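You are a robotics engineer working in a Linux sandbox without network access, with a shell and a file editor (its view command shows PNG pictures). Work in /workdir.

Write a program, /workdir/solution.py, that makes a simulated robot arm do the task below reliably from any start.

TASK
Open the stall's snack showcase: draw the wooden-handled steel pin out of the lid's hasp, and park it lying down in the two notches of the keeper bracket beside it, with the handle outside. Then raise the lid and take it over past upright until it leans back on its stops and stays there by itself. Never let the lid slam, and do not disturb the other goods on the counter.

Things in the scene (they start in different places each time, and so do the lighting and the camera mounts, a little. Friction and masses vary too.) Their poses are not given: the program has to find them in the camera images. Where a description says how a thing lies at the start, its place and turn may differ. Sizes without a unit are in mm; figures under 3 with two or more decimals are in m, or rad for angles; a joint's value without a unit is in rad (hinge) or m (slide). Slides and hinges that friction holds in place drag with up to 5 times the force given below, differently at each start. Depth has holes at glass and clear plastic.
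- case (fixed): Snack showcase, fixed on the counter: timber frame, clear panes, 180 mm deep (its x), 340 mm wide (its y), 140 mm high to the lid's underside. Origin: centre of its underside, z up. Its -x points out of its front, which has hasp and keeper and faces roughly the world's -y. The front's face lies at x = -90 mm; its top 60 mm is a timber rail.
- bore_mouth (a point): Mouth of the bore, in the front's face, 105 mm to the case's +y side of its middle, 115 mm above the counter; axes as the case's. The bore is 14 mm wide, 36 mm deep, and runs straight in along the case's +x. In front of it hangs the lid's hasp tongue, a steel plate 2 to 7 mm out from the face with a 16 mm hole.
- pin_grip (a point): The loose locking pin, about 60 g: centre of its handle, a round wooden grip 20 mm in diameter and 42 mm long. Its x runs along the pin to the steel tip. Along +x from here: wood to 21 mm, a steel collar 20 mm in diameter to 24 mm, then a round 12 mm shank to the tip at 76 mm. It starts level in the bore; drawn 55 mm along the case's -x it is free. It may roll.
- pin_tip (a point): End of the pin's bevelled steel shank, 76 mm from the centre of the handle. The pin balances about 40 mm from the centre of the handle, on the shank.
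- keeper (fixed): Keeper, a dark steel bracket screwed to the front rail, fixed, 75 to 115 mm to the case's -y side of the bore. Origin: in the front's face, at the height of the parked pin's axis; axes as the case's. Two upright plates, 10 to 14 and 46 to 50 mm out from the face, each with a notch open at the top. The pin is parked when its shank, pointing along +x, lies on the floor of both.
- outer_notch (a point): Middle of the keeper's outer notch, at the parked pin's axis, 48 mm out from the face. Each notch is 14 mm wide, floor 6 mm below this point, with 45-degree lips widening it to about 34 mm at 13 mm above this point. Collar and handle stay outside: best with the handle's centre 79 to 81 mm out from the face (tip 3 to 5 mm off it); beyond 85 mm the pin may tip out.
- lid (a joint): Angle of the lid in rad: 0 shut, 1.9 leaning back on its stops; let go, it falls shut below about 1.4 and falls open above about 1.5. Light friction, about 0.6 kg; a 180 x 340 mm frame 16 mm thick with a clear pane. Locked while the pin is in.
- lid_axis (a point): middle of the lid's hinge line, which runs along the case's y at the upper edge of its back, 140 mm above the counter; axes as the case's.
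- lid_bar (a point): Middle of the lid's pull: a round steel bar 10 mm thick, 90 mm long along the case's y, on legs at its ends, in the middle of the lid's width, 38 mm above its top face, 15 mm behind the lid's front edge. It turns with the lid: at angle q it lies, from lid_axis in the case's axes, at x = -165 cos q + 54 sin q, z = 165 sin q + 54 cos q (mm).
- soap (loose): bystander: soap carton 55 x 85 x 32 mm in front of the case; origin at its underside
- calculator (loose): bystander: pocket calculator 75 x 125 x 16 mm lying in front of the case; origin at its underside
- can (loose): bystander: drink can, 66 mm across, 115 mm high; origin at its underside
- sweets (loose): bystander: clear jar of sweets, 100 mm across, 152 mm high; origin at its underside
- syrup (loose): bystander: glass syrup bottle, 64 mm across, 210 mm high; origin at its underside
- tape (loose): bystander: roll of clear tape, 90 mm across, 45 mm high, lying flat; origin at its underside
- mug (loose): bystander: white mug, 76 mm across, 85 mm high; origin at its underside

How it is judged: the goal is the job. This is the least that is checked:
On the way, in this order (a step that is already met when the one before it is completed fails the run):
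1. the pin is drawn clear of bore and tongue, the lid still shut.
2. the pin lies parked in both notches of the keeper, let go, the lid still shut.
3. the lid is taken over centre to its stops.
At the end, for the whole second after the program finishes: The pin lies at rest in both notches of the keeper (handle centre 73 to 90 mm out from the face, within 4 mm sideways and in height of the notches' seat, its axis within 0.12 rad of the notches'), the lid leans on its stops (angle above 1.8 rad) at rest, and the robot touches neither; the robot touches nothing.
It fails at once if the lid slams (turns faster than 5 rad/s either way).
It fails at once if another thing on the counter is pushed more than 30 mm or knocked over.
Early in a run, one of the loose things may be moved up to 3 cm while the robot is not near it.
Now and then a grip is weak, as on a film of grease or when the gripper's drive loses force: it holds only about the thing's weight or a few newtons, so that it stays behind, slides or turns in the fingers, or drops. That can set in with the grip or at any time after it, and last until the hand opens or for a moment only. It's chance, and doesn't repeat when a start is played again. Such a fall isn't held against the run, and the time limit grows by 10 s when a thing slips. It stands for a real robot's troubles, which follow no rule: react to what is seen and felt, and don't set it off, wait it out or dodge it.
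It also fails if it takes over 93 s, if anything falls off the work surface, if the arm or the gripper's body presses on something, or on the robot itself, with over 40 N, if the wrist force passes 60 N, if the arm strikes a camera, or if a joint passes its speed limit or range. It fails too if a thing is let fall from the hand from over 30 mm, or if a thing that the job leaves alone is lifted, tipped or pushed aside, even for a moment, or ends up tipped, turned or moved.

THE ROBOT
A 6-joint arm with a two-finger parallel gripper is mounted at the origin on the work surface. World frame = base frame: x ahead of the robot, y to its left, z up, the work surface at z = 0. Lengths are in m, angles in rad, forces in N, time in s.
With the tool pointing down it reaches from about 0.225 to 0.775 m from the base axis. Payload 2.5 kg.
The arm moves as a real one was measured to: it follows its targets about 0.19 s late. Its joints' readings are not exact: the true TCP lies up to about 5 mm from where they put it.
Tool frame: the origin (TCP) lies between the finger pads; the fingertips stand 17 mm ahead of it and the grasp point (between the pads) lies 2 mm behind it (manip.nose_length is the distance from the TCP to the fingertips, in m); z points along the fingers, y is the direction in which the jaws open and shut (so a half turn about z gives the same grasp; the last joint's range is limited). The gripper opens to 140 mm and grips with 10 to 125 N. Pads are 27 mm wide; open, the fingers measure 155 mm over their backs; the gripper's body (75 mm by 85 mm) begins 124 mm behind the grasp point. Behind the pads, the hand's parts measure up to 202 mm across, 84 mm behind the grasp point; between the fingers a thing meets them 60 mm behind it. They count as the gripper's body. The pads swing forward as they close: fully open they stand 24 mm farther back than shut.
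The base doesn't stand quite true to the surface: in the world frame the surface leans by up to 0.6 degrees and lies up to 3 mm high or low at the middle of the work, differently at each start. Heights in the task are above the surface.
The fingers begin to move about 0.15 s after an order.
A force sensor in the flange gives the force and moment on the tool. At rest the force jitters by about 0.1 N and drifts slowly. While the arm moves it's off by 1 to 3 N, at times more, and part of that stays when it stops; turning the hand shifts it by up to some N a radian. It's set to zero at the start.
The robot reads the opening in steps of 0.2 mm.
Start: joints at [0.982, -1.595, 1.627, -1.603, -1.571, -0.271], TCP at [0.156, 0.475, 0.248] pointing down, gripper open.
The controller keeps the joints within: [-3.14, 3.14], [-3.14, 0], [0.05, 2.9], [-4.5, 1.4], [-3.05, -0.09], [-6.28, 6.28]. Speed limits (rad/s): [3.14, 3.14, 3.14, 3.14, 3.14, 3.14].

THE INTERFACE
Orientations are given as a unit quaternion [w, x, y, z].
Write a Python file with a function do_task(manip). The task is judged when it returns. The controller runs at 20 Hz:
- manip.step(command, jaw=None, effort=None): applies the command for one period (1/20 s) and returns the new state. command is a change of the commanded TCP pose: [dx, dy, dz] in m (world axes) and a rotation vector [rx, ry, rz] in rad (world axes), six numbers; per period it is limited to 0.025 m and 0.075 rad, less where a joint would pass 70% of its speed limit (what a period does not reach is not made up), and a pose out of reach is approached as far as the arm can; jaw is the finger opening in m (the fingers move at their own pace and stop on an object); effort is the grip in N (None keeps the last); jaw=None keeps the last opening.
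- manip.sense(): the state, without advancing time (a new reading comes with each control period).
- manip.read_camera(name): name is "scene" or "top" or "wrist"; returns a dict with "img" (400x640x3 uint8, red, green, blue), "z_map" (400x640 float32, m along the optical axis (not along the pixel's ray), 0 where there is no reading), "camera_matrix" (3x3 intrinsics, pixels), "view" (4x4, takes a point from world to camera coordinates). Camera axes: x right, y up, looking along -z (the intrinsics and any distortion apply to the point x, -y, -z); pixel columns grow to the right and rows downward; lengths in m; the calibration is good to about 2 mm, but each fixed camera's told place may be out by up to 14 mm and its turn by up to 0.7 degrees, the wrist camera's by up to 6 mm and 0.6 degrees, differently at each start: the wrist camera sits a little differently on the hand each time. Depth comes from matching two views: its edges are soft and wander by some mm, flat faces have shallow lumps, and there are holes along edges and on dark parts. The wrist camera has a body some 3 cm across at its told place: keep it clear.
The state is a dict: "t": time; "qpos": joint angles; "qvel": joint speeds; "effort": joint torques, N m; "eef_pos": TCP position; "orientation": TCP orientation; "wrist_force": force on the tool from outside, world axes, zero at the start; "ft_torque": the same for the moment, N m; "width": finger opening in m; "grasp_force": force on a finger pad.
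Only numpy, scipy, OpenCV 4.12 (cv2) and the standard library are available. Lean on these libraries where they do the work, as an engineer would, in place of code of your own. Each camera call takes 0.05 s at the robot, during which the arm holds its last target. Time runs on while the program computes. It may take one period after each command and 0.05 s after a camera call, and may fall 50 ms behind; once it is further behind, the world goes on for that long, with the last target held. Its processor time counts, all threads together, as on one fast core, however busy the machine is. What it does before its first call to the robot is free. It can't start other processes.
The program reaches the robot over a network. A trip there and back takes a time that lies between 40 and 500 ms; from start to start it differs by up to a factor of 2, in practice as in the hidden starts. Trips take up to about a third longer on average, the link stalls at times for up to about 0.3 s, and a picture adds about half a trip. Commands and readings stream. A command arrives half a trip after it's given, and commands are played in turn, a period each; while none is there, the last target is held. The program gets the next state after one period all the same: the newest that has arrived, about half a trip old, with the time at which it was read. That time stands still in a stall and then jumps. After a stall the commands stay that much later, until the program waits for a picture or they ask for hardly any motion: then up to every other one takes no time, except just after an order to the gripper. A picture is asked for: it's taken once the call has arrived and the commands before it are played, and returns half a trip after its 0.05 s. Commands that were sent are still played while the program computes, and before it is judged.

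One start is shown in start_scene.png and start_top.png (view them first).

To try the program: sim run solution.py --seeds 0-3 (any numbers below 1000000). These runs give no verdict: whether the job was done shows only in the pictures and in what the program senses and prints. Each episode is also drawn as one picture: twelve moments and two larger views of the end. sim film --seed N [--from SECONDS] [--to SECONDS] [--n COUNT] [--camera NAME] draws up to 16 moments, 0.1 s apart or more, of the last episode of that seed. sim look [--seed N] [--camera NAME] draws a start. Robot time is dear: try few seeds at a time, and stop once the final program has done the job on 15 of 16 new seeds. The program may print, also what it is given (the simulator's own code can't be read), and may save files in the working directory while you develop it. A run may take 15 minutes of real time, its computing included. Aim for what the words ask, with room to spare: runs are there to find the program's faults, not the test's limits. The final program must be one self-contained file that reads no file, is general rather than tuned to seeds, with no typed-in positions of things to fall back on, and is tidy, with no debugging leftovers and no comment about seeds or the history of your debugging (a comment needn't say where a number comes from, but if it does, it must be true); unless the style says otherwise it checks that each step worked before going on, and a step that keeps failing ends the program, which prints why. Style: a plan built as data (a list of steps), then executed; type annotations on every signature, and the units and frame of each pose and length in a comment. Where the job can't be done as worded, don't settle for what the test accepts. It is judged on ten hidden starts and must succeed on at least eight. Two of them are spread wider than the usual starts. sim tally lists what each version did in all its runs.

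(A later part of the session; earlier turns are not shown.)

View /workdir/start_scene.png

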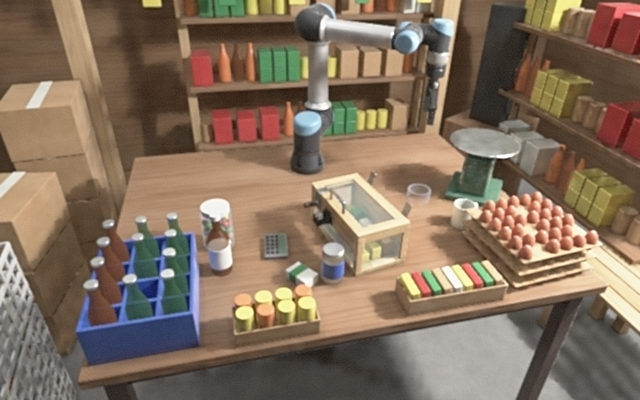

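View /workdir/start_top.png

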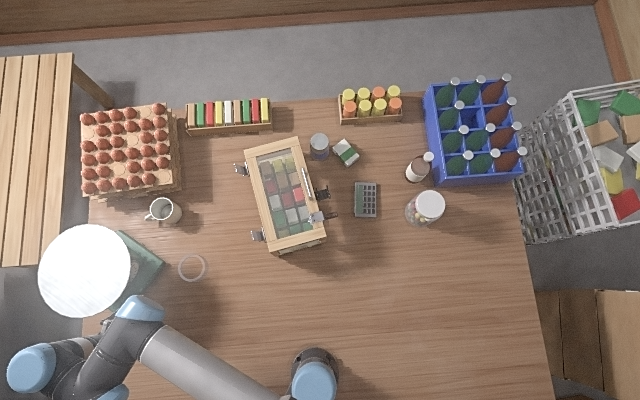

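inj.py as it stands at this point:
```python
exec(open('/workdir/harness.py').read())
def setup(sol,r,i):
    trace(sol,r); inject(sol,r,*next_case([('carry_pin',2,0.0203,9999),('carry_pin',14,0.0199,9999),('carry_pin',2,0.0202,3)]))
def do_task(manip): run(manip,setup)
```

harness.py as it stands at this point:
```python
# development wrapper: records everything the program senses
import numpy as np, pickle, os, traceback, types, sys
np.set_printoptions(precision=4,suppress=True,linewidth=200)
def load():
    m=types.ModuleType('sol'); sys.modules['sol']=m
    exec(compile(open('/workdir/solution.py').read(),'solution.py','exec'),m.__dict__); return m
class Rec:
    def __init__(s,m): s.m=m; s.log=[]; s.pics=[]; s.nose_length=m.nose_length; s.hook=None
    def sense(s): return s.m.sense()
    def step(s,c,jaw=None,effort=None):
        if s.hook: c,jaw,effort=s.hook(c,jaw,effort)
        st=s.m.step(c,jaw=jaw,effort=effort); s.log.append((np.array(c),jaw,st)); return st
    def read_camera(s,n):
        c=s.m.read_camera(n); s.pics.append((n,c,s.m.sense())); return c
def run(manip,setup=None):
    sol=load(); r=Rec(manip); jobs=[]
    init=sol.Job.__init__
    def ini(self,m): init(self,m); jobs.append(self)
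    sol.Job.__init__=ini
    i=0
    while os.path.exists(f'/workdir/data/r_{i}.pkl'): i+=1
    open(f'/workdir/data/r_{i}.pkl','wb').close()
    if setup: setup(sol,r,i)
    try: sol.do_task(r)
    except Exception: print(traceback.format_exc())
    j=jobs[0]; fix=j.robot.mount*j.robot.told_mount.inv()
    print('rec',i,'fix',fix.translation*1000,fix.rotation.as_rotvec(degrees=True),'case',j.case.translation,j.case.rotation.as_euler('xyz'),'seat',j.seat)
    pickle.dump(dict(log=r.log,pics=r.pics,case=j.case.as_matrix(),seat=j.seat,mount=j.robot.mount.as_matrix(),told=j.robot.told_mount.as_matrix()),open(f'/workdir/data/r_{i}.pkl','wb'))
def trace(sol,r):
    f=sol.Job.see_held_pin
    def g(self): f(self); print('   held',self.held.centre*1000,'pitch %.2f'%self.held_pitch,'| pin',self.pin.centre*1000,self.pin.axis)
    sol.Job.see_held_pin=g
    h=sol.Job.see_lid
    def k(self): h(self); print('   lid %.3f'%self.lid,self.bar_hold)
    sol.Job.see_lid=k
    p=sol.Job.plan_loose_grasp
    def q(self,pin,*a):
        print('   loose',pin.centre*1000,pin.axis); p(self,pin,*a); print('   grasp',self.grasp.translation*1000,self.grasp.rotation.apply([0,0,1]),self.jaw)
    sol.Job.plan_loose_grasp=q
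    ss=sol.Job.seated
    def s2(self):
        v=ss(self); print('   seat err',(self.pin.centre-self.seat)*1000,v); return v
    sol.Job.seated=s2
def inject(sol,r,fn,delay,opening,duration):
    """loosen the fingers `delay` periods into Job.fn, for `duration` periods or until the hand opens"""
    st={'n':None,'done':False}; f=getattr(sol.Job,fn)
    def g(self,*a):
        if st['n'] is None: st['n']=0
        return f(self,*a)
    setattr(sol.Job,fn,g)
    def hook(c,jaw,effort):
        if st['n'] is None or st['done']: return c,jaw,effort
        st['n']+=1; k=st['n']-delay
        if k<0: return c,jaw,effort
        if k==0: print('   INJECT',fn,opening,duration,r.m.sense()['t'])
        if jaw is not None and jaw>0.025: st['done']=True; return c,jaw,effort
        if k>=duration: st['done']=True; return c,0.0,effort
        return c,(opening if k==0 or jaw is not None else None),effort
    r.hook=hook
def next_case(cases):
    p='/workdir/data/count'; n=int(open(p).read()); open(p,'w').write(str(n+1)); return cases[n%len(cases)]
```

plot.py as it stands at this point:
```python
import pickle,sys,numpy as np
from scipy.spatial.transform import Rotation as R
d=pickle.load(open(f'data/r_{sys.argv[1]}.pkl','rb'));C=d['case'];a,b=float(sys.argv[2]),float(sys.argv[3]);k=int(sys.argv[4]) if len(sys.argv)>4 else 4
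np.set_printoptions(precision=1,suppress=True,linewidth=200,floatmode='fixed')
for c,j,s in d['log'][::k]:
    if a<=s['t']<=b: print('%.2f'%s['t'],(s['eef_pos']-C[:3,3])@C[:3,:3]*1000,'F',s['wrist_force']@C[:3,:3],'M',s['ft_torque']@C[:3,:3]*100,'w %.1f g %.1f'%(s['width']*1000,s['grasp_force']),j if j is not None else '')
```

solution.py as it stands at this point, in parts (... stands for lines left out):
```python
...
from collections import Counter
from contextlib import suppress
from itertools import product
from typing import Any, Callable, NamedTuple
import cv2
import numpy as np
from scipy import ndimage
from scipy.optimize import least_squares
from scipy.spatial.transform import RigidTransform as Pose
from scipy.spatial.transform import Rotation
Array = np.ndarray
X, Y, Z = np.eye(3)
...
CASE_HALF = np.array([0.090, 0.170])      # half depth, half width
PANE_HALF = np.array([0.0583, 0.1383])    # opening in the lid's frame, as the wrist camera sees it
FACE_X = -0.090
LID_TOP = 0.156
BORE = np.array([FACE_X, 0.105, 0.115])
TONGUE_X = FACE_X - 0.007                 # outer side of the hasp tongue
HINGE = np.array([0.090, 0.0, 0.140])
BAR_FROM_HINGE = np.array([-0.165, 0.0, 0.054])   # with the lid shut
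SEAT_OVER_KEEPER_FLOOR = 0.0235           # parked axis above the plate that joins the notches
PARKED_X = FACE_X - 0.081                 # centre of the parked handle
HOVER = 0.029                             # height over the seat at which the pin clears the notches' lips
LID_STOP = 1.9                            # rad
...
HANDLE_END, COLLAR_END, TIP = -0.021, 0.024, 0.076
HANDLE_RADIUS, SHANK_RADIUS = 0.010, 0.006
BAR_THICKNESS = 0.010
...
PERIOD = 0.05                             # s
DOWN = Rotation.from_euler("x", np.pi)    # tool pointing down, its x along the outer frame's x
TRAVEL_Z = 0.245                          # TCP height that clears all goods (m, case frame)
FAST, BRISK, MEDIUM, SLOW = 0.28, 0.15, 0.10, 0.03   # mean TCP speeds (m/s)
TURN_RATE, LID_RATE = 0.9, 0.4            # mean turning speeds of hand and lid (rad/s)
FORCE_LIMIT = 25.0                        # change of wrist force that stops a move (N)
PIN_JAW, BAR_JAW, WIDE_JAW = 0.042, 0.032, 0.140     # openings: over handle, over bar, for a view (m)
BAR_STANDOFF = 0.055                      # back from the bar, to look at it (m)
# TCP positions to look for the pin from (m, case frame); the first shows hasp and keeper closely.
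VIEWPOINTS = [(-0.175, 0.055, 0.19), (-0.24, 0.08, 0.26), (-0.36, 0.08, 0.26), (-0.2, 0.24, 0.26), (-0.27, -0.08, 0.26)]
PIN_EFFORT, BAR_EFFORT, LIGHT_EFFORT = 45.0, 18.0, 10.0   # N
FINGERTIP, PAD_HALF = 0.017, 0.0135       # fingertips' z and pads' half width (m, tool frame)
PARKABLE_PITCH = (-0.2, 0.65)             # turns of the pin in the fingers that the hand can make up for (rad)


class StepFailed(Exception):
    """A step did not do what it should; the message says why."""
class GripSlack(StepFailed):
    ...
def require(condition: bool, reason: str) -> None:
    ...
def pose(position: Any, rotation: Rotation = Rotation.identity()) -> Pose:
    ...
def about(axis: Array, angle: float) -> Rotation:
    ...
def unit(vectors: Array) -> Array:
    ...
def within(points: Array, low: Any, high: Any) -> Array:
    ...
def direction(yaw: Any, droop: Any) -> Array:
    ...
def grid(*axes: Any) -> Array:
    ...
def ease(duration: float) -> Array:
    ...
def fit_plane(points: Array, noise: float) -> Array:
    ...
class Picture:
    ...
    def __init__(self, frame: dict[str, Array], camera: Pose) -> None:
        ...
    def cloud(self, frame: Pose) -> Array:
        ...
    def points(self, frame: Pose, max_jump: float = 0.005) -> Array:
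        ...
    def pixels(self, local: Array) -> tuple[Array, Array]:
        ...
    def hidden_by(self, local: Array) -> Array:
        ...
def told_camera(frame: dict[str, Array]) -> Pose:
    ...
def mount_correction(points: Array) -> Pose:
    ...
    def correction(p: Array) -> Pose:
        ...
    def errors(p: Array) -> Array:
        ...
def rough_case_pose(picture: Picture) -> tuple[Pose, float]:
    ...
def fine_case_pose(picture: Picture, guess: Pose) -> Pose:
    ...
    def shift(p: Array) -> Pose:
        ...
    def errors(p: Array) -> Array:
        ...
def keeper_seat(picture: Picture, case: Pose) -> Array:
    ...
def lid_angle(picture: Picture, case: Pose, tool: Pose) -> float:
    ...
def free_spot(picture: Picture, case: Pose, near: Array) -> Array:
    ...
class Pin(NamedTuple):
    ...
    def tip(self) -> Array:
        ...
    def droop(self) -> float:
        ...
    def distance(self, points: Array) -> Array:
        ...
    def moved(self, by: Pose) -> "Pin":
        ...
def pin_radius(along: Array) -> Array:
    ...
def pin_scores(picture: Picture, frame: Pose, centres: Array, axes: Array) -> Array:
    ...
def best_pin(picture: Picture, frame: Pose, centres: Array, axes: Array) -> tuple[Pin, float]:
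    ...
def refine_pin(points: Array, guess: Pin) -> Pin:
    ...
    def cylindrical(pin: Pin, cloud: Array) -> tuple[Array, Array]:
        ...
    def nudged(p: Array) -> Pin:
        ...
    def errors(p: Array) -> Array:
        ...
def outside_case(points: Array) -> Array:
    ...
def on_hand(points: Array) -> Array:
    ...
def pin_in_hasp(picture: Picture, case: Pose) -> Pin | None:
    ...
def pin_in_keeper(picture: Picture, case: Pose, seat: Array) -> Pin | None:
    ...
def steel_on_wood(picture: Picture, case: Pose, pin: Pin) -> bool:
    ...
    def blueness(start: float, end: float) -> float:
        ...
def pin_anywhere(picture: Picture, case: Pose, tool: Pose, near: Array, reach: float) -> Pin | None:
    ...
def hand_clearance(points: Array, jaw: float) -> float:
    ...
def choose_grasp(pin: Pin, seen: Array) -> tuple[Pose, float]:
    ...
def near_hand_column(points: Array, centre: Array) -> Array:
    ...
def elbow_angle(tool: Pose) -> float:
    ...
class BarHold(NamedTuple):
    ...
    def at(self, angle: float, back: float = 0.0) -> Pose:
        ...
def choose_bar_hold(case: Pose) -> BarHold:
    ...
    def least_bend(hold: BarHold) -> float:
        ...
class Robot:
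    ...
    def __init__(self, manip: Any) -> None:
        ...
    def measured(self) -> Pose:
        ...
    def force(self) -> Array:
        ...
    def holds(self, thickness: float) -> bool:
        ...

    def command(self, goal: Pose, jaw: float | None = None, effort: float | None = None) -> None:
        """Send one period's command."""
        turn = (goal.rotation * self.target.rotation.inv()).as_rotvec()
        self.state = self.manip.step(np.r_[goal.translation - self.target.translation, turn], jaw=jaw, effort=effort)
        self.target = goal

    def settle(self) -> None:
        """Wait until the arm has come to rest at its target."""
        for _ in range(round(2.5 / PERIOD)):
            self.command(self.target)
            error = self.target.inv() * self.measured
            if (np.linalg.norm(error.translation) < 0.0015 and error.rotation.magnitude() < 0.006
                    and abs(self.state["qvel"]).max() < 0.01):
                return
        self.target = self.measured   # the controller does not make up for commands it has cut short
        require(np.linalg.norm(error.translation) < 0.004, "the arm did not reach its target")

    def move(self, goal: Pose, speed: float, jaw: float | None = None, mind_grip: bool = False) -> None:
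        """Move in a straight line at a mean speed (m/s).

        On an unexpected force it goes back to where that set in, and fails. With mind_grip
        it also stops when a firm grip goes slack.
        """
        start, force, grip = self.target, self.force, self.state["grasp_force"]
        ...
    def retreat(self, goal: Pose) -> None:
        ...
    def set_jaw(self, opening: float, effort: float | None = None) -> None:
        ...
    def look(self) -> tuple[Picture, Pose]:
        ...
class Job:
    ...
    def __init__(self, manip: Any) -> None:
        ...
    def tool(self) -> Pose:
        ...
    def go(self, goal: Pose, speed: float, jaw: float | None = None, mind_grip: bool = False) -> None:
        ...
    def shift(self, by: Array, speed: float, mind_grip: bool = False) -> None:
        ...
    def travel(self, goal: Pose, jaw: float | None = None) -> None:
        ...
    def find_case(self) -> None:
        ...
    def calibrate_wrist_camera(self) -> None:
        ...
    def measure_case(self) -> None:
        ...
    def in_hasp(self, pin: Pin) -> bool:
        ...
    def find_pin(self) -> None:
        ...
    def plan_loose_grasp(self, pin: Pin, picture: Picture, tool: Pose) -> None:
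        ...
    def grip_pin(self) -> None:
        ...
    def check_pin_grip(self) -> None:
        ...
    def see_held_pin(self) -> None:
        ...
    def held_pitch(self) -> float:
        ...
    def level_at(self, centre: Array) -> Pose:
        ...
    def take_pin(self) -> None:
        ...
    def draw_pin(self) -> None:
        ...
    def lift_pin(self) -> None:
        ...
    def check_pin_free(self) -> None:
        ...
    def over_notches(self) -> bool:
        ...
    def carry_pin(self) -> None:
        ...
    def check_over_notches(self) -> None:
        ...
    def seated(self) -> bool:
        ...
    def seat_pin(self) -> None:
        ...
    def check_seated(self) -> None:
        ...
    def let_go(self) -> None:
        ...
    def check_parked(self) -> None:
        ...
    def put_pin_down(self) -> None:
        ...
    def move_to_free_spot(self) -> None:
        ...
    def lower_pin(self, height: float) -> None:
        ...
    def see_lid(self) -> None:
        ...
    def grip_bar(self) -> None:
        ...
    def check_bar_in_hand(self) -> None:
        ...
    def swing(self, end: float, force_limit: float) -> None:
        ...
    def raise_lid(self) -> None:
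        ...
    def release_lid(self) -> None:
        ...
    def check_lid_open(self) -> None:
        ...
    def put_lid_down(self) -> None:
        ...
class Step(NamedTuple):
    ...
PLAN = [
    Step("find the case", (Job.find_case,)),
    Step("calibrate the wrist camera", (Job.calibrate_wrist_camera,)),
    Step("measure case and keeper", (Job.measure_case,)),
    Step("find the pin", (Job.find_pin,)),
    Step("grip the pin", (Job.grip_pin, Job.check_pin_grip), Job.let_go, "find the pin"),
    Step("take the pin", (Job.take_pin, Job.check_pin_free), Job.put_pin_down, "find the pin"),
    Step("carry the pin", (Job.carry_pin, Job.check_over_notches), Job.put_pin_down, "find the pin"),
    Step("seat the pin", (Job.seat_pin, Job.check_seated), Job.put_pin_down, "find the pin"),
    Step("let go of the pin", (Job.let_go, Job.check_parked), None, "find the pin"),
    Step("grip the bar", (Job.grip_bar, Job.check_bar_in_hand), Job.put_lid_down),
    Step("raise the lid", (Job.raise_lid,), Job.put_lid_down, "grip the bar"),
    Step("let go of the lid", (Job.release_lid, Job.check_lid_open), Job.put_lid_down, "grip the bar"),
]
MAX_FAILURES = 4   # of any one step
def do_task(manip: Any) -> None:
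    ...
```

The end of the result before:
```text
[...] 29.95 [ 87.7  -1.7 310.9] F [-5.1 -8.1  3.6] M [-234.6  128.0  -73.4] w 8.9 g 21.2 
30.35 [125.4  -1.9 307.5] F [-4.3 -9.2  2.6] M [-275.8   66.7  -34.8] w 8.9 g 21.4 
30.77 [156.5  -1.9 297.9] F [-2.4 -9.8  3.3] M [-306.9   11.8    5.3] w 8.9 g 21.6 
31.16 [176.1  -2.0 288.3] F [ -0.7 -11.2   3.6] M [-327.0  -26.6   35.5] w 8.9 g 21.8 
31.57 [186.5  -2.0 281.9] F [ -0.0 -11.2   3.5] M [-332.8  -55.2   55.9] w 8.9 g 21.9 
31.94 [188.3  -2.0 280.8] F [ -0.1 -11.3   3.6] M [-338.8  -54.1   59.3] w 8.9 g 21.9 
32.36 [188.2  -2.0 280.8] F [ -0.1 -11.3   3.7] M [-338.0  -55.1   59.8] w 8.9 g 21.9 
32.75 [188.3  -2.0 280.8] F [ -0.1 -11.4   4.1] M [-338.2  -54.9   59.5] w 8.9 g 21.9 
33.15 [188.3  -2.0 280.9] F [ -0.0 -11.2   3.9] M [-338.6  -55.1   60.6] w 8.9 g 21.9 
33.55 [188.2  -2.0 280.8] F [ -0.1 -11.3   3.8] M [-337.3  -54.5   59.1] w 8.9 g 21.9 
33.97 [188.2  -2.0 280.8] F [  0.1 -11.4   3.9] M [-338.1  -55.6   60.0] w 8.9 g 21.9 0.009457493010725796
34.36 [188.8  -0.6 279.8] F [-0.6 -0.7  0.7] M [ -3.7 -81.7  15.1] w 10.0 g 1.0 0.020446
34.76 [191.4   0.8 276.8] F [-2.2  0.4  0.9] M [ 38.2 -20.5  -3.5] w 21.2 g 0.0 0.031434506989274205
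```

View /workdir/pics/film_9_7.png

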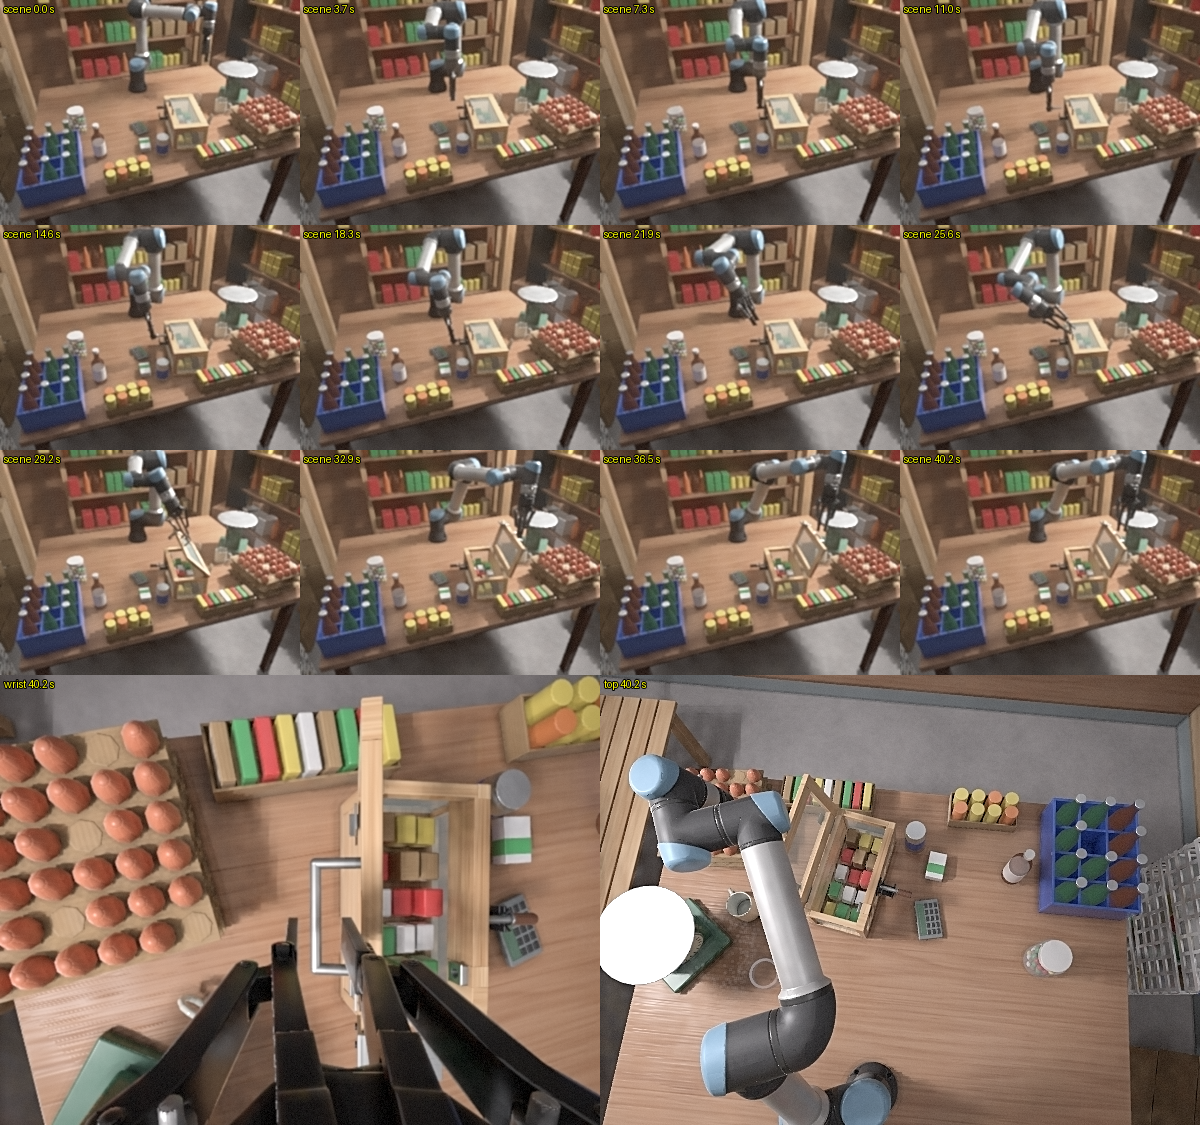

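```bash
cd /workdir; python3 - <<'E'
s=open('solution.py').read()
old=s[s.index("    def settle("):s.index("    def move(")]
new='''    def settle(self) -> None:
        """Wait until the arm has come to rest at its target."""
        for _ in range(round(2.5 / PERIOD)):
            self.command(self.target)
            error = self.target.inv() * self.measured
            allowed = 0.001 + np.linalg.norm(self.force) / 5000   # the arm gives under load (m)
            if (np.linalg.norm(error.translation) < allowed and error.rotation.magnitude() < 5 * allowed
                    and abs(self.state["qvel"]).max() < 0.01):
                return
        self.target = self.measured   # the controller does not make up for commands it has cut short
        require(np.linalg.norm(error.translation) < 0.004, "the arm did not reach its target")

'''
s=s.replace(old,new).replace("45.0, 18.0, 10.0","45.0, 15.0, 10.0")
open('solution.py','w').write(s)
s=open('harness.py').read()
s=s.replace("""    while os.path.exists(f'/workdir/data/r_{i}.pkl'): i+=1
    open(f'/workdir/data/r_{i}.pkl','wb').close()
""","""    while True:
        try: open(f'/workdir/data/r_{i}.pkl','xb').close(); break
        except FileExistsError: i+=1
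""")
s=s.replace("    setattr(sol.Job,fn,g)\n","    setattr(sol.Job,fn,g)\n    sol.PLAN[:]=[p._replace(actions=tuple(g if a is f else a for a in p.actions)) for p in sol.PLAN]\n")
open('harness.py','w').write(s)
E
cat > inj.py <<'E'
exec(open('/workdir/harness.py').read())
C=[('carry_pin',2,0.0203,9999),('carry_pin',14,0.0199,9999),('carry_pin',2,0.0202,4)]
def setup(sol,r,i):
    trace(sol,r); inject(sol,r,*C[i%len(C)])
def do_task(manip): run(manip,setup)
E
sim run inj.py --seeds 8-10
```

```text
seed 8: ran (53.91 s, 1.43 s of it while the program computed)
  peaks (forces smoothed over 0.04 s; joint_speed as a share of its limit): {'wrist_N': 18.17, 'joint_speed': 0.45}
  printed:
      0.0 s  done: find the case
      0.0 s  done: calibrate the wrist camera
      5.8 s  done: measure case and keeper
      7.5 s  done: find the pin
     10.6 s  done: grip the pin
       held [ 0.7336  0.2386 -0.7467] pitch -0.01 | pin [-187.2413  104.8385  114.3866] [ 0.9999 -0.0014  0.0109]
     13.8 s  done: take the pin
       INJECT carry_pin 0.0202 4 13.95
     15.8 s  failed: carry the pin: the pin is no longer in the hand
       loose [-194.2222  102.9286   11.033 ] [ 0.9972 -0.005  -0.0742]
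       grasp [-192.2277  102.9187   24.8845] [-0. -0. -1.] 0.036
     18.8 s  done: find the pin
       loose [-193.0613  103.7101   11.468 ] [ 0.9968  0.0099 -0.0788]
       grasp [-199.0424  103.651    21.9406] [ 0. -0. -1.] 0.036
     24.6 s  done: grip the pin
       held [ 6.5313  0.4779 10.9737] pitch 0.08 | pin [-189.4578    5.7565  187.2646] [ 0.9969  0.0013 -0.0785]
     29.5 s  done: take the pin
       held [ 5.5421  0.2351 10.9245] pitch 0.08 | pin [-172.9828    6.004   124.2189] [1.     0.0034 0.0002]
     31.8 s  done: carry the pin
       held [ 5.7102  0.3255 10.898 ] pitch 0.08 | pin [-170.8349    6.1011  113.3487] [ 1.      0.0057 -0.0005]
       seat err [ 0.1651 -0.0895  0.0412] True
       seat err [ 0.1651 -0.0895  0.0412] True
     33.7 s  done: seat the pin
       seat err [ 0.1958  0.0021 -1.452 ] True
     36.4 s  done: let go of the pin
       lid -0.012 BarHold(shut=-0.9, open=0.15, sideways=0.0)
     43.2 s  done: grip the bar
     48.7 s  done: raise the lid
       lid 1.899 BarHold(shut=-0.9, open=0.15, sideways=0.0)
     52.3 s  done: let go of the lid
    The pin is parked and the lid leans on its stops.
    rec 5 fix [0.2295 0.8919 0.2581] [ 0.     -0.     -0.1371] case [0.5524 0.0322 0.0035] [-0.007   0.008   1.7116] seat [-0.171   0.0062  0.1133]
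seed 9: ran (58.8 s, 1.58 s of it while the program computed)
  peaks (forces smoothed over 0.04 s; joint_speed as a share of its limit): {'wrist_N': 13.79, 'joint_speed': 0.4}
  printed:
      0.0 s  done: find the case
      0.0 s  done: calibrate the wrist camera
      4.9 s  done: measure case and keeper
      6.4 s  done: find the pin
      9.2 s  done: grip the pin
       held [0.4466 0.0881 0.3633] pitch -0.01 | pin [-187.5225  105.3085  113.7621] [ 0.9999 -0.0002  0.0108]
     11.9 s  done: take the pin
       INJECT carry_pin 0.0199 9999 12.6583
       held [-3.  0.  6.] pitch 1.64 | pin [-177.0591   30.2512  136.7494] [-0.0794  0.0001 -0.9968]
     14.2 s  failed: carry the pin: the pin has moved too far in the fingers
       held [-3.  0.  0.] pitch 1.64 | pin [-176.995    30.2319  142.7515] [-0.0794  0.0001 -0.9968]
       held [0. 0. 0.] pitch 1.97 | pin [-194.9997  204.9999  124.9656] [ 0.  0. -1.]
       loose [-265.3428  202.6584   11.1973] [ 0.9969  0.0183 -0.0761]
       grasp [-271.3243  202.5486   21.6541] [ 0. -0. -1.] 0.036
     26.1 s  done: find the pin
       loose [-265.6618  204.4323   12.4501] [ 0.9969 -0.0015 -0.0783]
       grasp [-271.6434  204.4413   22.9201] [-0. -0. -1.] 0.036
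     32.5 s  done: grip the pin
       held [ 5.2797  0.2296 11.0866] pitch 0.08 | pin [-190.729    27.0255  187.2832] [ 0.9969  0.0021 -0.0786]
     37.1 s  done: take the pin
       held [ 5.6377  0.362  11.1318] pitch 0.08 | pin [-171.6475   26.8977  124.3548] [ 1.      0.0016 -0.0002]
     39.2 s  done: carry the pin
       held [ 5.9043  0.2602 11.1632] pitch 0.08 | pin [-170.7315   27.3483  113.4203] [1.     0.0016 0.0002]
       seat err [0.2685 0.1025 0.0031] True
       seat err [0.2685 0.1025 0.0031] True
     40.9 s  done: seat the pin
       seat err [-1.6714  0.1311 -0.9919] True
     43.0 s  done: let go of the pin
       lid -0.015 BarHold(shut=-0.9, open=0.15, sideways=0.0)
     49.2 s  done: grip the bar
     54.3 s  done: raise the lid
       lid 1.910 BarHold(shut=-0.9, open=0.15, sideways=0.0)
     57.3 s  done: let go of the lid
    The pin is parked and the lid leans on its stops.
    rec 7 fix [-1.2006 -3.4725  0.3855] [-0.      0.      0.1419] case [0.6302 0.048  0.004 ] [-0.0008  0.0015  1.7061] seat [-0.171   0.0272  0.1134]
seed 10: ran (61.7 s, 1.59 s of it while the program computed)
  peaks (forces smoothed over 0.04 s; joint_speed as a share of its limit): {'wrist_N': 10.12, 'joint_speed': 0.43}
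  printed:
      0.0 s  done: find the case
      0.0 s  done: calibrate the wrist camera
      5.4 s  done: measure case and keeper
      7.0 s  done: find the pin
     10.0 s  done: grip the pin
       held [ 0.9504 -0.1548  0.1883] pitch -0.01 | pin [-187.0331  105.6557  113.7455] [ 0.9999 -0.0079  0.0096]
     13.2 s  done: take the pin
       INJECT carry_pin 0.0203 9999 13.3417
       held [0. 0. 0.] pitch 1.57 | pin [-187.4203  100.9342  142.5934] [-0.  0. -1.]
     15.2 s  failed: carry the pin: the pin has moved too far in the fingers
       held [0. 0. 0.] pitch 1.57 | pin [-187.42    100.9316  142.5944] [ 0. -0. -1.]
       held [0. 0. 0.] pitch 1.97 | pin [-194.9859  204.9999  125.0069] [ 0.  0. -1.]
       loose [-209.9956   99.3471   10.8631] [ 0.9973  0.0008 -0.0739]
       grasp [-215.9792   99.3425   21.3064] [ 0. -0. -1.] 0.036
     27.7 s  done: find the pin
       loose [-209.1833   99.1551   10.9184] [ 0.9965  0.0181 -0.0821]
       grasp [-207.1904   99.1913   24.7542] [ 0. -0. -1.] 0.036
     33.2 s  done: grip the pin
       held [-2.5103 -0.306  14.3001] pitch 0.08 | pin [-198.5076   -3.5268  183.9898] [ 0.9969 -0.0027 -0.0781]
     37.9 s  done: take the pin
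       held [-2.5763 -0.283  14.2877] pitch 0.08 | pin [-172.0647   -3.5441  124.2979] [ 1.     -0.0032 -0.0006]
     40.2 s  done: carry the pin
       held [-2.5977 -0.3204 14.2811] pitch 0.08 | pin [-171.0226   -3.8319  113.3691] [ 1.     -0.0029 -0.0007]
       seat err [-0.0226  0.04    0.0152] True
       seat err [-0.0226  0.04    0.0152] True
     42.0 s  done: seat the pin
       seat err [-0.5425 -0.1821 -0.966 ] True
     44.6 s  done: let go of the pin
       lid -0.003 BarHold(shut=-0.9, open=0.15, sideways=0.2)
     51.6 s  done: grip the bar
     56.8 s  done: raise the lid
       lid 1.902 BarHold(shut=-0.9, open=0.15, sideways=0.2)
     60.2 s  done: let go of the lid
    The pin is parked and the lid leans on its stops.
    rec 6 fix [ 1.9224  2.6868 -3.9534] [0.     0.     0.2744] case [0.5971 0.0347 0.0053] [0.0062 0.0016 1.3595] seat [-0.171  -0.0039  0.1134]
seed 8 drawn, picture: /workdir/pics/film_12_8.png
seed 9 drawn, picture: /workdir/pics/film_12_9.png
seed 10 drawn, picture: /workdir/pics/film_12_10.png
3 run
```

```bash
cd /workdir; sim film --seed 9 --from 13 --to 25 --n 16 --camera wrist; python3 plot.py 7 12.5 25 5;python3 plot.py 7 30.5 34 3
```

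```text
picture: /workdir/pics/part_0_9.png
12.50 [-187.9  105.5  116.4] F [ 0.8 -0.0 -1.7] M [-0.7  4.2 -1.1] w 17.3 g 46.6 
12.76 [-188.0  105.3  134.2] F [-0.1 -0.1 -1.7] M [-1.5  4.2 -1.0] w 17.3 g 46.6 
13.06 [-186.5   97.1  142.5] F [ 0.8  0.8 -0.7] M [ 8.9  5.6 -0.9] w 17.3 g 46.6 
13.26 [-182.4   74.1  143.0] F [-0.8  0.1 -0.6] M [ 1.0 -2.7 -0.1] w 19.8 g 1.0 
13.56 [-175.4   37.3  142.8] F [ 1.2 -0.4 -1.1] M [-14.0  -5.1  -1.6] w 19.8 g 0.9 
13.80 [-174.0   30.8  142.7] F [ 0.6  0.2 -0.8] M [-3.1 -1.6 -0.1] w 19.8 g 0.9 
14.76 [-173.9   30.2  142.8] F [ 0.4  0.3 -1.1] M [-1.4 -1.3 -0.4] w 19.8 g 0.9 0.0199
15.05 [-174.0   30.2  142.7] F [ 0.3  0.2 -0.8] M [-1.9 -0.9 -0.9] w 19.8 g 0.9 
15.30 [-174.6   30.3  147.7] F [ 0.7 -0.2 -2.0] M [-1.9 -1.6 -1.8] w 19.8 g 0.9 
15.55 [-178.1   30.1  173.9] F [ 1.1  0.2 -1.7] M [-1.9 -1.8 -0.6] w 19.8 g 0.9 
15.74 [-181.6   29.9  199.1] F [ 0.6 -0.2 -0.2] M [-1.4 -0.2 -1.3] w 19.8 g 0.9 
16.03 [-183.9   32.1  216.8] F [ 0.6 -0.2 -0.9] M [-9.4 -3.3 -0.3] w 19.8 g 0.9 
16.29 [-185.7   56.9  218.0] F [ 0.8 -0.5 -0.1] M [-10.2   8.4  -1.0] w 19.8 g 0.9 
16.53 [-189.2  103.6  217.9] F [ 1.0 -0.8 -1.2] M [-2.5 34.6 -0.8] w 19.8 g 0.9 
16.79 [-192.9  158.7  217.8] F [-0.3  0.7  0.1] M [ 4.5 65.4  1.6] w 19.8 g 0.9 
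17.04 [-194.8  194.8  218.0] F [-0.6  1.0 -1.6] M [ 9.6 84.7  4.0] w 19.8 g 0.9 
17.30 [-195.3  204.0  209.0] F [-0.9 -0.0  0.5] M [ 2.2 79.1  1.7] w 19.8 g 1.0 
17.55 [-195.4  204.6  168.6] F [-0.4 -0.2 -0.2] M [-0.3 85.8 -0.1] w 19.8 g 0.9 
17.79 [-194.9  205.0  132.4] F [ 0.4  0.1 -1.4] M [-0.0 91.5 -0.4] w 19.8 g 0.9 
18.05 [-194.9  205.0  125.5] F [ 0.4 -0.0 -0.2] M [ 0.2 87.0  0.8] w 19.8 g 0.9 
18.63 [-195.0  205.0  125.0] F [ 0.4 -0.0 -0.5] M [ 0.4 85.5 -0.5] w 19.8 g 0.9 
18.91 [-195.0  204.9  123.8] F [ 1.0 -0.1  0.1] M [-0.6 84.6  0.1] w 19.8 g 0.9 
19.11 [-195.1  204.9  113.9] F [ 0.5 -0.1 -0.3] M [-1.0 86.9 -0.2] w 19.8 g 0.9 
19.40 [-195.0  205.0   93.4] F [ 0.3  0.0 -0.4] M [ 0.6 87.4  0.5] w 19.8 g 0.9 
19.65 [-195.5  205.0   84.1] F [ 0.4  0.1 -0.9] M [-0.2 85.1 -0.4] w 19.8 g 0.9 
19.89 [-200.3  205.0   82.9] F [ 0.8 -0.1 -0.7] M [-0.6 83.2  1.5] w 19.8 g 0.9 
20.15 [-211.8  204.9   81.0] F [ 1.3 -0.4 -0.3] M [-0.7 70.8  0.1] w 19.8 g 1.0 
20.38 [-226.1  204.9   76.1] F [1.5 0.1 0.1] M [-0.4 72.6 -0.1] w 19.8 g 1.0 
20.65 [-243.0  204.9   65.4] F [ 0.8 -0.9  0.1] M [ 2.9 75.5  1.1] w 19.8 g 1.0 
20.86 [-254.1  204.9   54.3] F [ 1.1 -0.0  0.2] M [ 4.7 78.6  0.7] w 19.8 g 1.0 
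21.14 [-263.6  205.0   39.1] F [ 0.4 -0.1 -0.8] M [ 0.1 84.1 -0.5] w 19.8 g 1.0 
21.38 [-267.2  204.9   30.6] F [ 0.1  0.6 -0.1] M [ 1.6 80.9  1.3] w 19.8 g 1.0 
21.66 [-268.9  205.0   24.8] F [ 0.8  0.1 -0.1] M [ 1.4 81.4  0.9] w 19.8 g 1.0 
21.88 [-269.0  204.9   24.1] F [ 0.7 -0.0 -0.4] M [ 0.6 76.1 -0.2] w 19.8 g 1.0 
22.16 [-269.1  205.0   24.0] F [ 0.8 -0.0 -0.1] M [-0.4 77.3 -0.5] w 29.9 g 0.0 
22.38 [-269.1  204.9   24.0] F [ 0.7  0.3 -0.2] M [-0.2 78.3 -0.8] w 42.0 g 0.0 
22.65 [-269.9  205.0   26.1] F [ 0.9  0.1 -1.1] M [-0.2 77.5 -0.6] w 42.0 g 0.0 
22.88 [-278.4  204.9   45.9] F [ 0.5  0.1 -0.8] M [-0.6 77.3 -0.3] w 42.0 g 0.0 
23.15 [-290.6  204.8   74.3] F [-0.0  1.0  0.7] M [-1.3 77.3 -0.4] w 42.0 g 0.0 
23.38 [-292.2  205.0   89.0] F [ 0.2 -0.6 -1.7] M [-2.1 80.4 -0.4] w 42.0 g 0.0 
23.63 [-292.6  204.8  127.1] F [ 0.1  0.1 -1.1] M [-0.1 79.7 -0.7] w 42.0 g 0.0 
23.91 [-293.0  204.7  185.4] F [ 1.4 -0.3 -0.7] M [-1.7 74.5 -0.5] w 42.0 g 0.0 
24.15 [-292.9  204.7  227.3] F [ 0.7  1.1 -0.2] M [-1.3 72.5  0.0] w 42.0 g 0.0 0.042
24.40 [-289.6  200.6  243.1] F [-1.5  1.3 -0.5] M [16.8 93.8  7.7] w 42.0 g 0.0 0.042
24.64 [-253.9  153.7  244.0] F [-1.3  1.1 -0.5] M [ 6.5 64.0  2.5] w 42.0 g 0.0 0.042
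24.88 [-201.5   87.1  244.2] F [ 3.2 -1.5 -1.6] M [-19.3  -2.2  -2.7] w 42.0 g 0.0 0.042
30.50 [-271.4  203.0   81.9] F [ 0.7 -0.3  0.4] M [-0.1  2.7 -0.5] w 36.0 g 0.0 
30.69 [-271.6  204.0   82.6] F [ 0.5  0.0 -0.0] M [ 0.4  2.3 -0.3] w 36.0 g 0.0 
30.86 [-271.7  204.3   79.4] F [ 0.4 -0.4  0.8] M [ 0.3  2.8 -1.3] w 36.0 g 0.0 
31.00 [-271.7  204.3   71.0] F [ 0.8 -0.0  0.5] M [-0.2  2.5 -0.5] w 36.0 g 0.0 
31.11 [-271.7  204.3   61.7] F [ 0.3 -0.3  0.8] M [-0.4  3.3 -0.7] w 36.0 g 0.0 
31.31 [-271.7  204.3   42.4] F [ 0.9  0.4 -0.6] M [-0.1  2.6 -1.1] w 36.0 g 0.0 
31.43 [-271.7  204.4   32.9] F [0.5 0.9 0.2] M [-0.2  3.1 -1.0] w 36.0 g 0.0 
31.61 [-271.5  204.4   24.8] F [ 1.0 -0.4 -0.5] M [-0.3  1.5  0.4] w 36.0 g 0.0 
31.75 [-271.6  204.4   23.4] F [0.8 0.1 0.1] M [ 0.0  1.5 -1.1] w 36.0 g 0.0 
31.91 [-271.6  204.4   23.0] F [0.5 0.3 0.1] M [-1.1  2.7 -1.4] w 36.0 g 0.0 
32.03 [-271.6  204.4   23.0] F [ 0.8  0.2 -0.2] M [-1.4  2.5 -0.4] w 36.0 g 0.0 
32.20 [-271.6  204.4   22.9] F [ 0.6  0.2 -0.2] M [-0.1  3.4 -0.2] w 31.9 g 0.0 
32.36 [-271.6  204.3   23.0] F [0.9 0.0 1.3] M [ -1.4 -15.6  -1.8] w 16.6 g 45.9 
32.48 [-271.6  204.3   23.0] F [1.3 0.1 1.5] M [ -0.0 -15.6  -1.0] w 16.6 g 45.9 
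32.66 [-271.7  204.3   23.1] F [ 0.8 -0.1  1.2] M [ -0.8 -15.1  -0.5] w 16.6 g 45.9 
32.79 [-271.6  204.3   23.0] F [1.0 0.2 1.5] M [ -0.8 -15.8  -1.2] w 16.6 g 45.9 
32.96 [-271.5  204.5   24.2] F [ 0.3  0.2 -1.0] M [-1.1  4.9  0.6] w 16.6 g 45.7 
33.11 [-271.5  204.5   30.1] F [ 0.4  0.1 -1.9] M [-1.2  5.1 -0.6] w 16.6 g 45.7 
33.26 [-271.6  204.4   40.0] F [ 1.0 -0.1 -1.3] M [-2.3  4.3 -0.1] w 16.6 g 45.7 
33.37 [-271.7  204.4   47.5] F [ 0.5 -0.2 -1.2] M [-1.7  3.6 -0.4] w 16.6 g 45.7 
33.54 [-271.7  204.3   55.5] F [ 0.8 -0.1 -0.6] M [ 0.2  5.3 -0.3] w 16.6 g 45.7 
33.70 [-271.6  204.4   57.4] F [ 0.7 -0.3 -0.9] M [ 0.1  4.6 -1.3] w 16.6 g 45.7 
33.86 [-271.6  204.4   57.8] F [ 0.7  0.1 -0.9] M [-0.4  4.2 -0.9] w 16.6 g 45.7 
34.00 [-271.6  204.4   57.9] F [ 0.9  0.0 -1.2] M [-2.0  5.4 -1.2] w 16.6 g 45.7
```

View /workdir/pics/part_0_9.png

```bash
cd /workdir; cat > pics.py <<'E'
import pickle,sys,cv2,numpy as np
d=pickle.load(open(f'data/r_{sys.argv[1]}.pkl','rb'));ims=[]
for k,(n,c,s) in enumerate(d['pics']):
    if k>=int(sys.argv[2]) and len(ims)<9:
        im=c['img'][...,::-1].copy();cv2.putText(im,f"{k} t={s['t']:.1f}",(5,20),0,.6,(0,255,255),2);ims.append(im)
ims+=[np.zeros_like(ims[0])]*(9-len(ims))
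cv2.imwrite('a0.png',np.vstack([np.hstack(ims[j:j+3]) for j in(0,3,6)]))
E
python3 pics.py 7 4
```

View /workdir/a0.png

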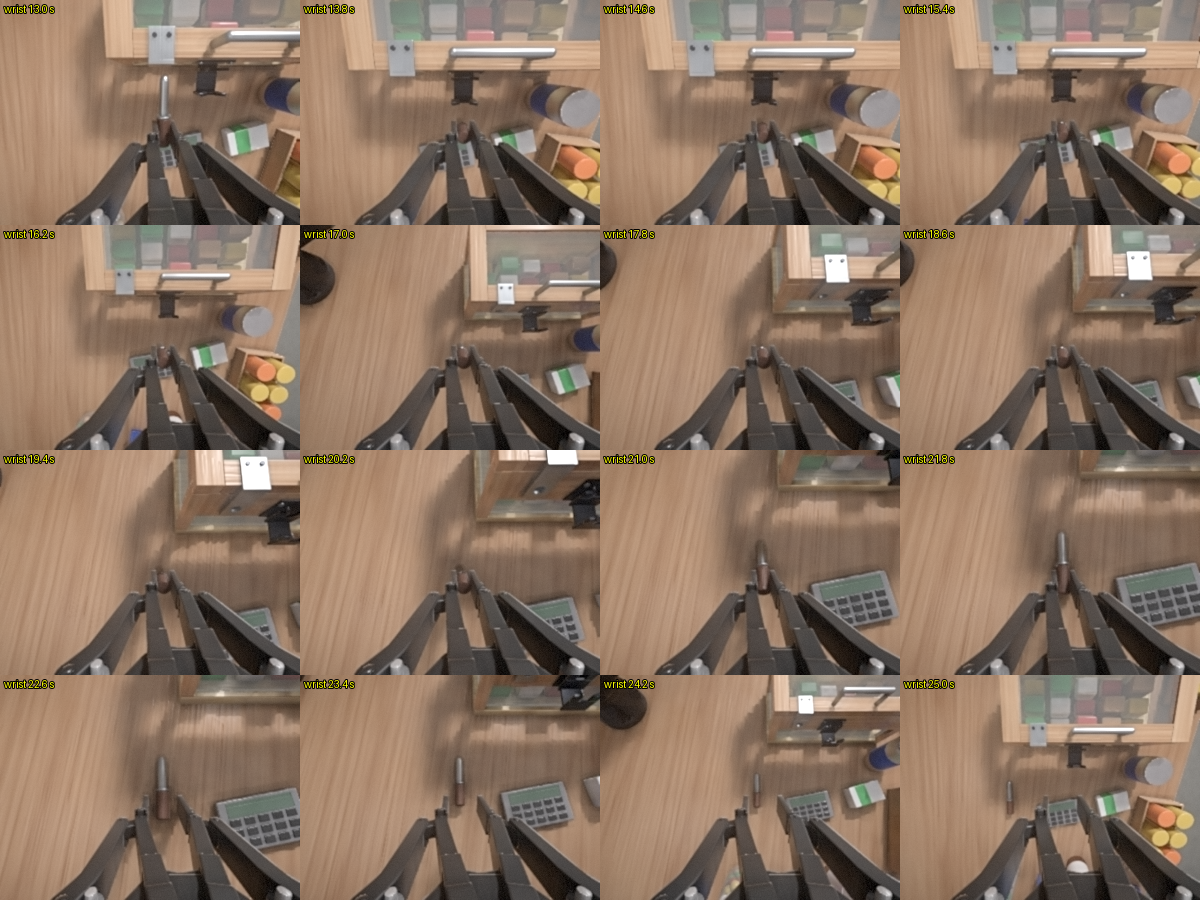

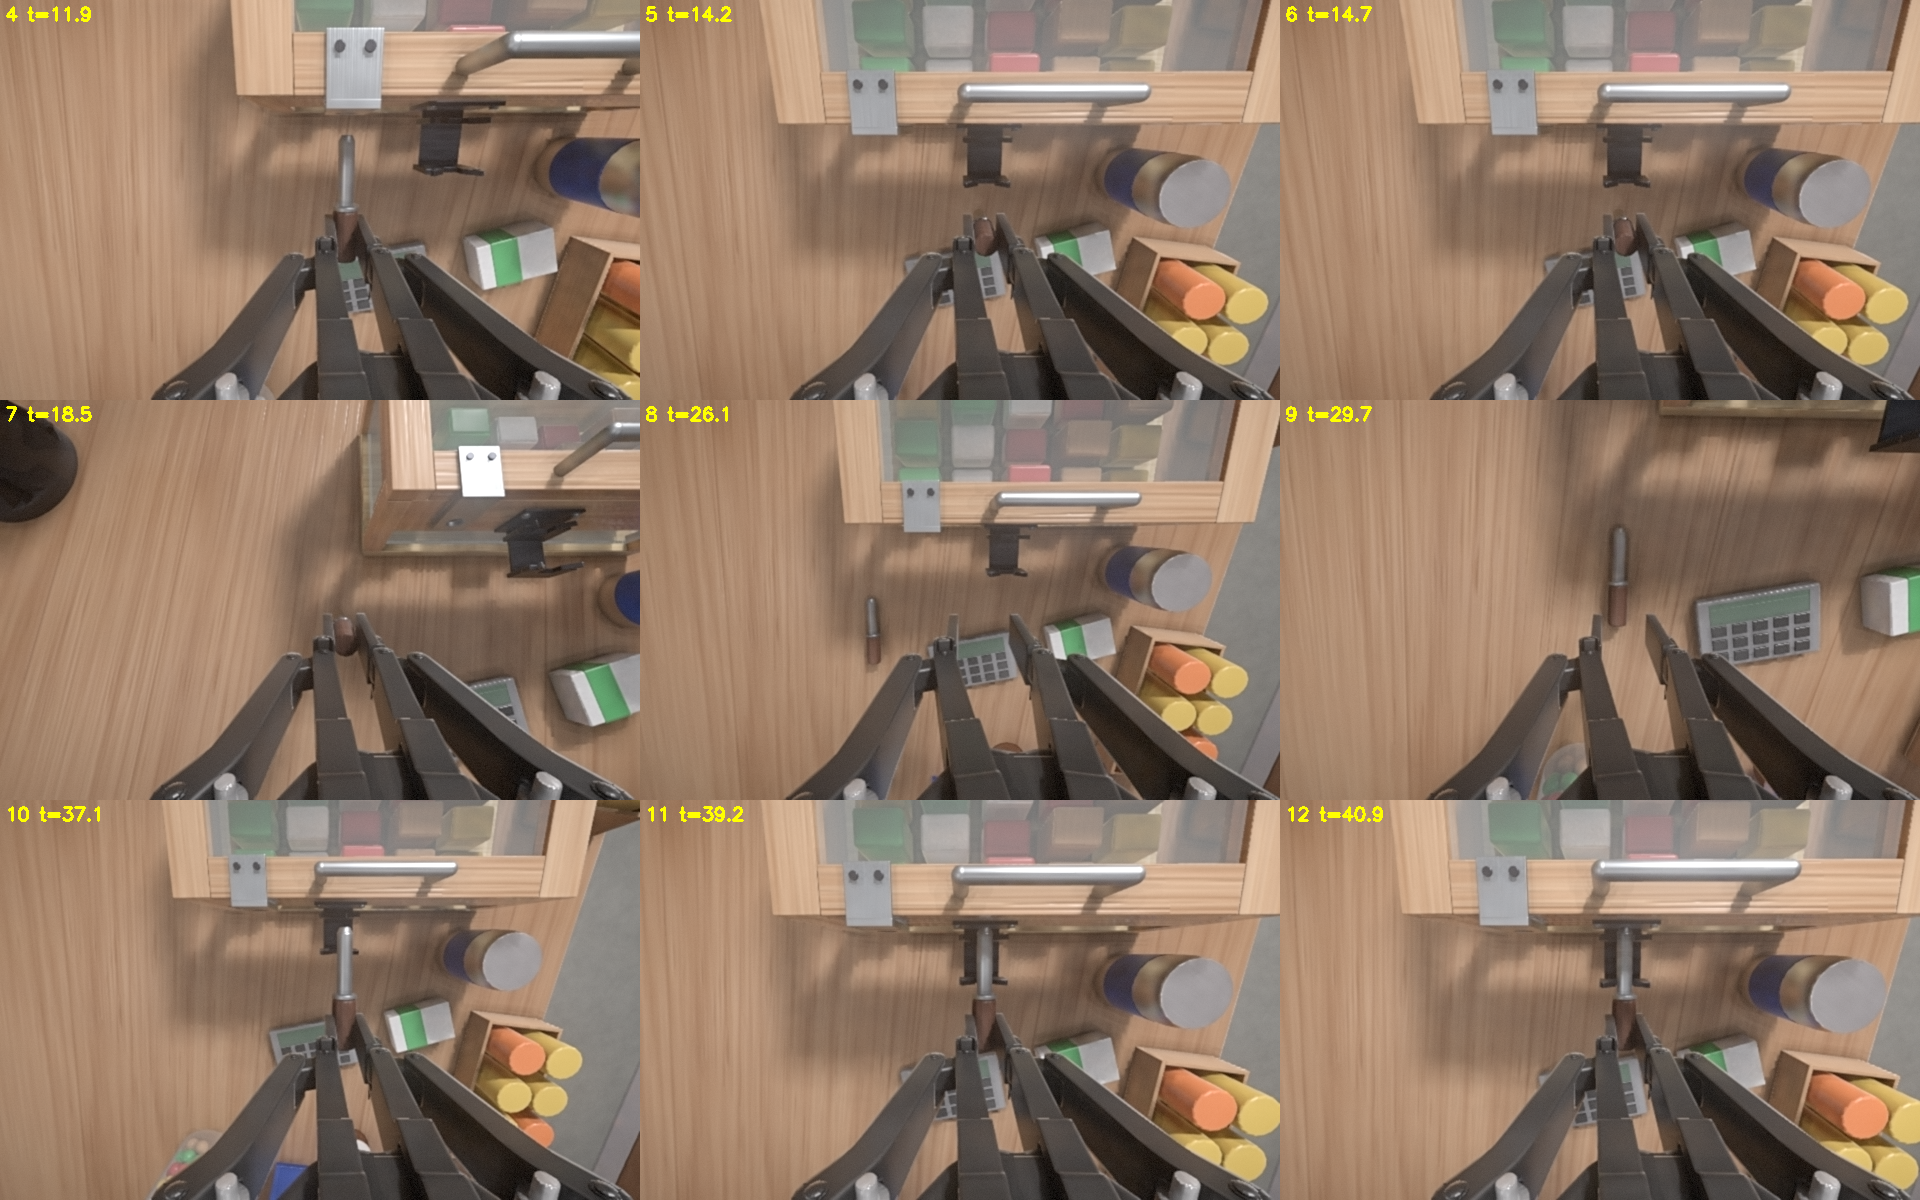

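```bash
cd /workdir; cat > touch.py <<'E'
exec(open('/workdir/harness.py').read())
def do_task(manip):
    S=load(); j=S.Job(manip); j.find_case(); j.calibrate_wrist_camera(); j.measure_case()
    spot=S.free_spot(j.overview,j.case,j.tool.translation)
    j.travel(S.pose(spot+.03*S.Z,S.DOWN),0.01)
    p,t=j.robot.look(); P=p.points(j.case); P=P[(np.linalg.norm(P[:,:2]-spot[:2],axis=1)<.04)&(P[:,2]<.008)]
    z=np.median(P[:,2]); print('counter',z,'case z',j.case.translation[2]); f0=j.robot.force
    for h in np.arange(.023,.012,-.001):
        j.go(S.pose(spot+(z+h)*S.Z,S.DOWN),.03)
        for _ in range(10): j.robot.command(j.robot.target)
        f=(j.robot.force-f0)[2]; print('%.1f'%(((j.case.inv()*j.robot.measured).translation[2]-z)*1000),'%.1f'%f)
        if f>5: break
    j.shift(.02*S.Z,.1)
E
sim run touch.py --seeds 11-12
```

```text
seed 11: ran (17.46 s, 0.29 s of it while the program computed)
  peaks (forces smoothed over 0.04 s; joint_speed as a share of its limit): {'wrist_N': 24.75, 'joint_speed': 0.37}
  printed:
    counter 0.0007691058867796557 case z 0.001699545850346328
    23.4 -0.1
    22.0 0.4
    21.0 0.1
    20.0 0.1
    19.0 0.2
    18.1 0.1
    17.0 -0.1
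    16.0 -0.1
    15.5 21.6
seed 12: ran (17.33 s, 0.27 s of it while the program computed)
  peaks (forces smoothed over 0.04 s; joint_speed as a share of its limit): {'wrist_N': 21.87, 'joint_speed': 0.37}
  printed:
    counter -0.000645138331559339 case z 0.004614850342423074
    23.4 0.6
    22.1 0.3
    21.1 0.1
    20.0 0.2
    19.0 0.1
    18.1 -0.1
    17.1 0.4
    16.1 0.2
    15.5 19.0
seed 11 drawn, picture: /workdir/pics/film_14_11.png
seed 12 drawn, picture: /workdir/pics/film_14_12.png
2 run
```

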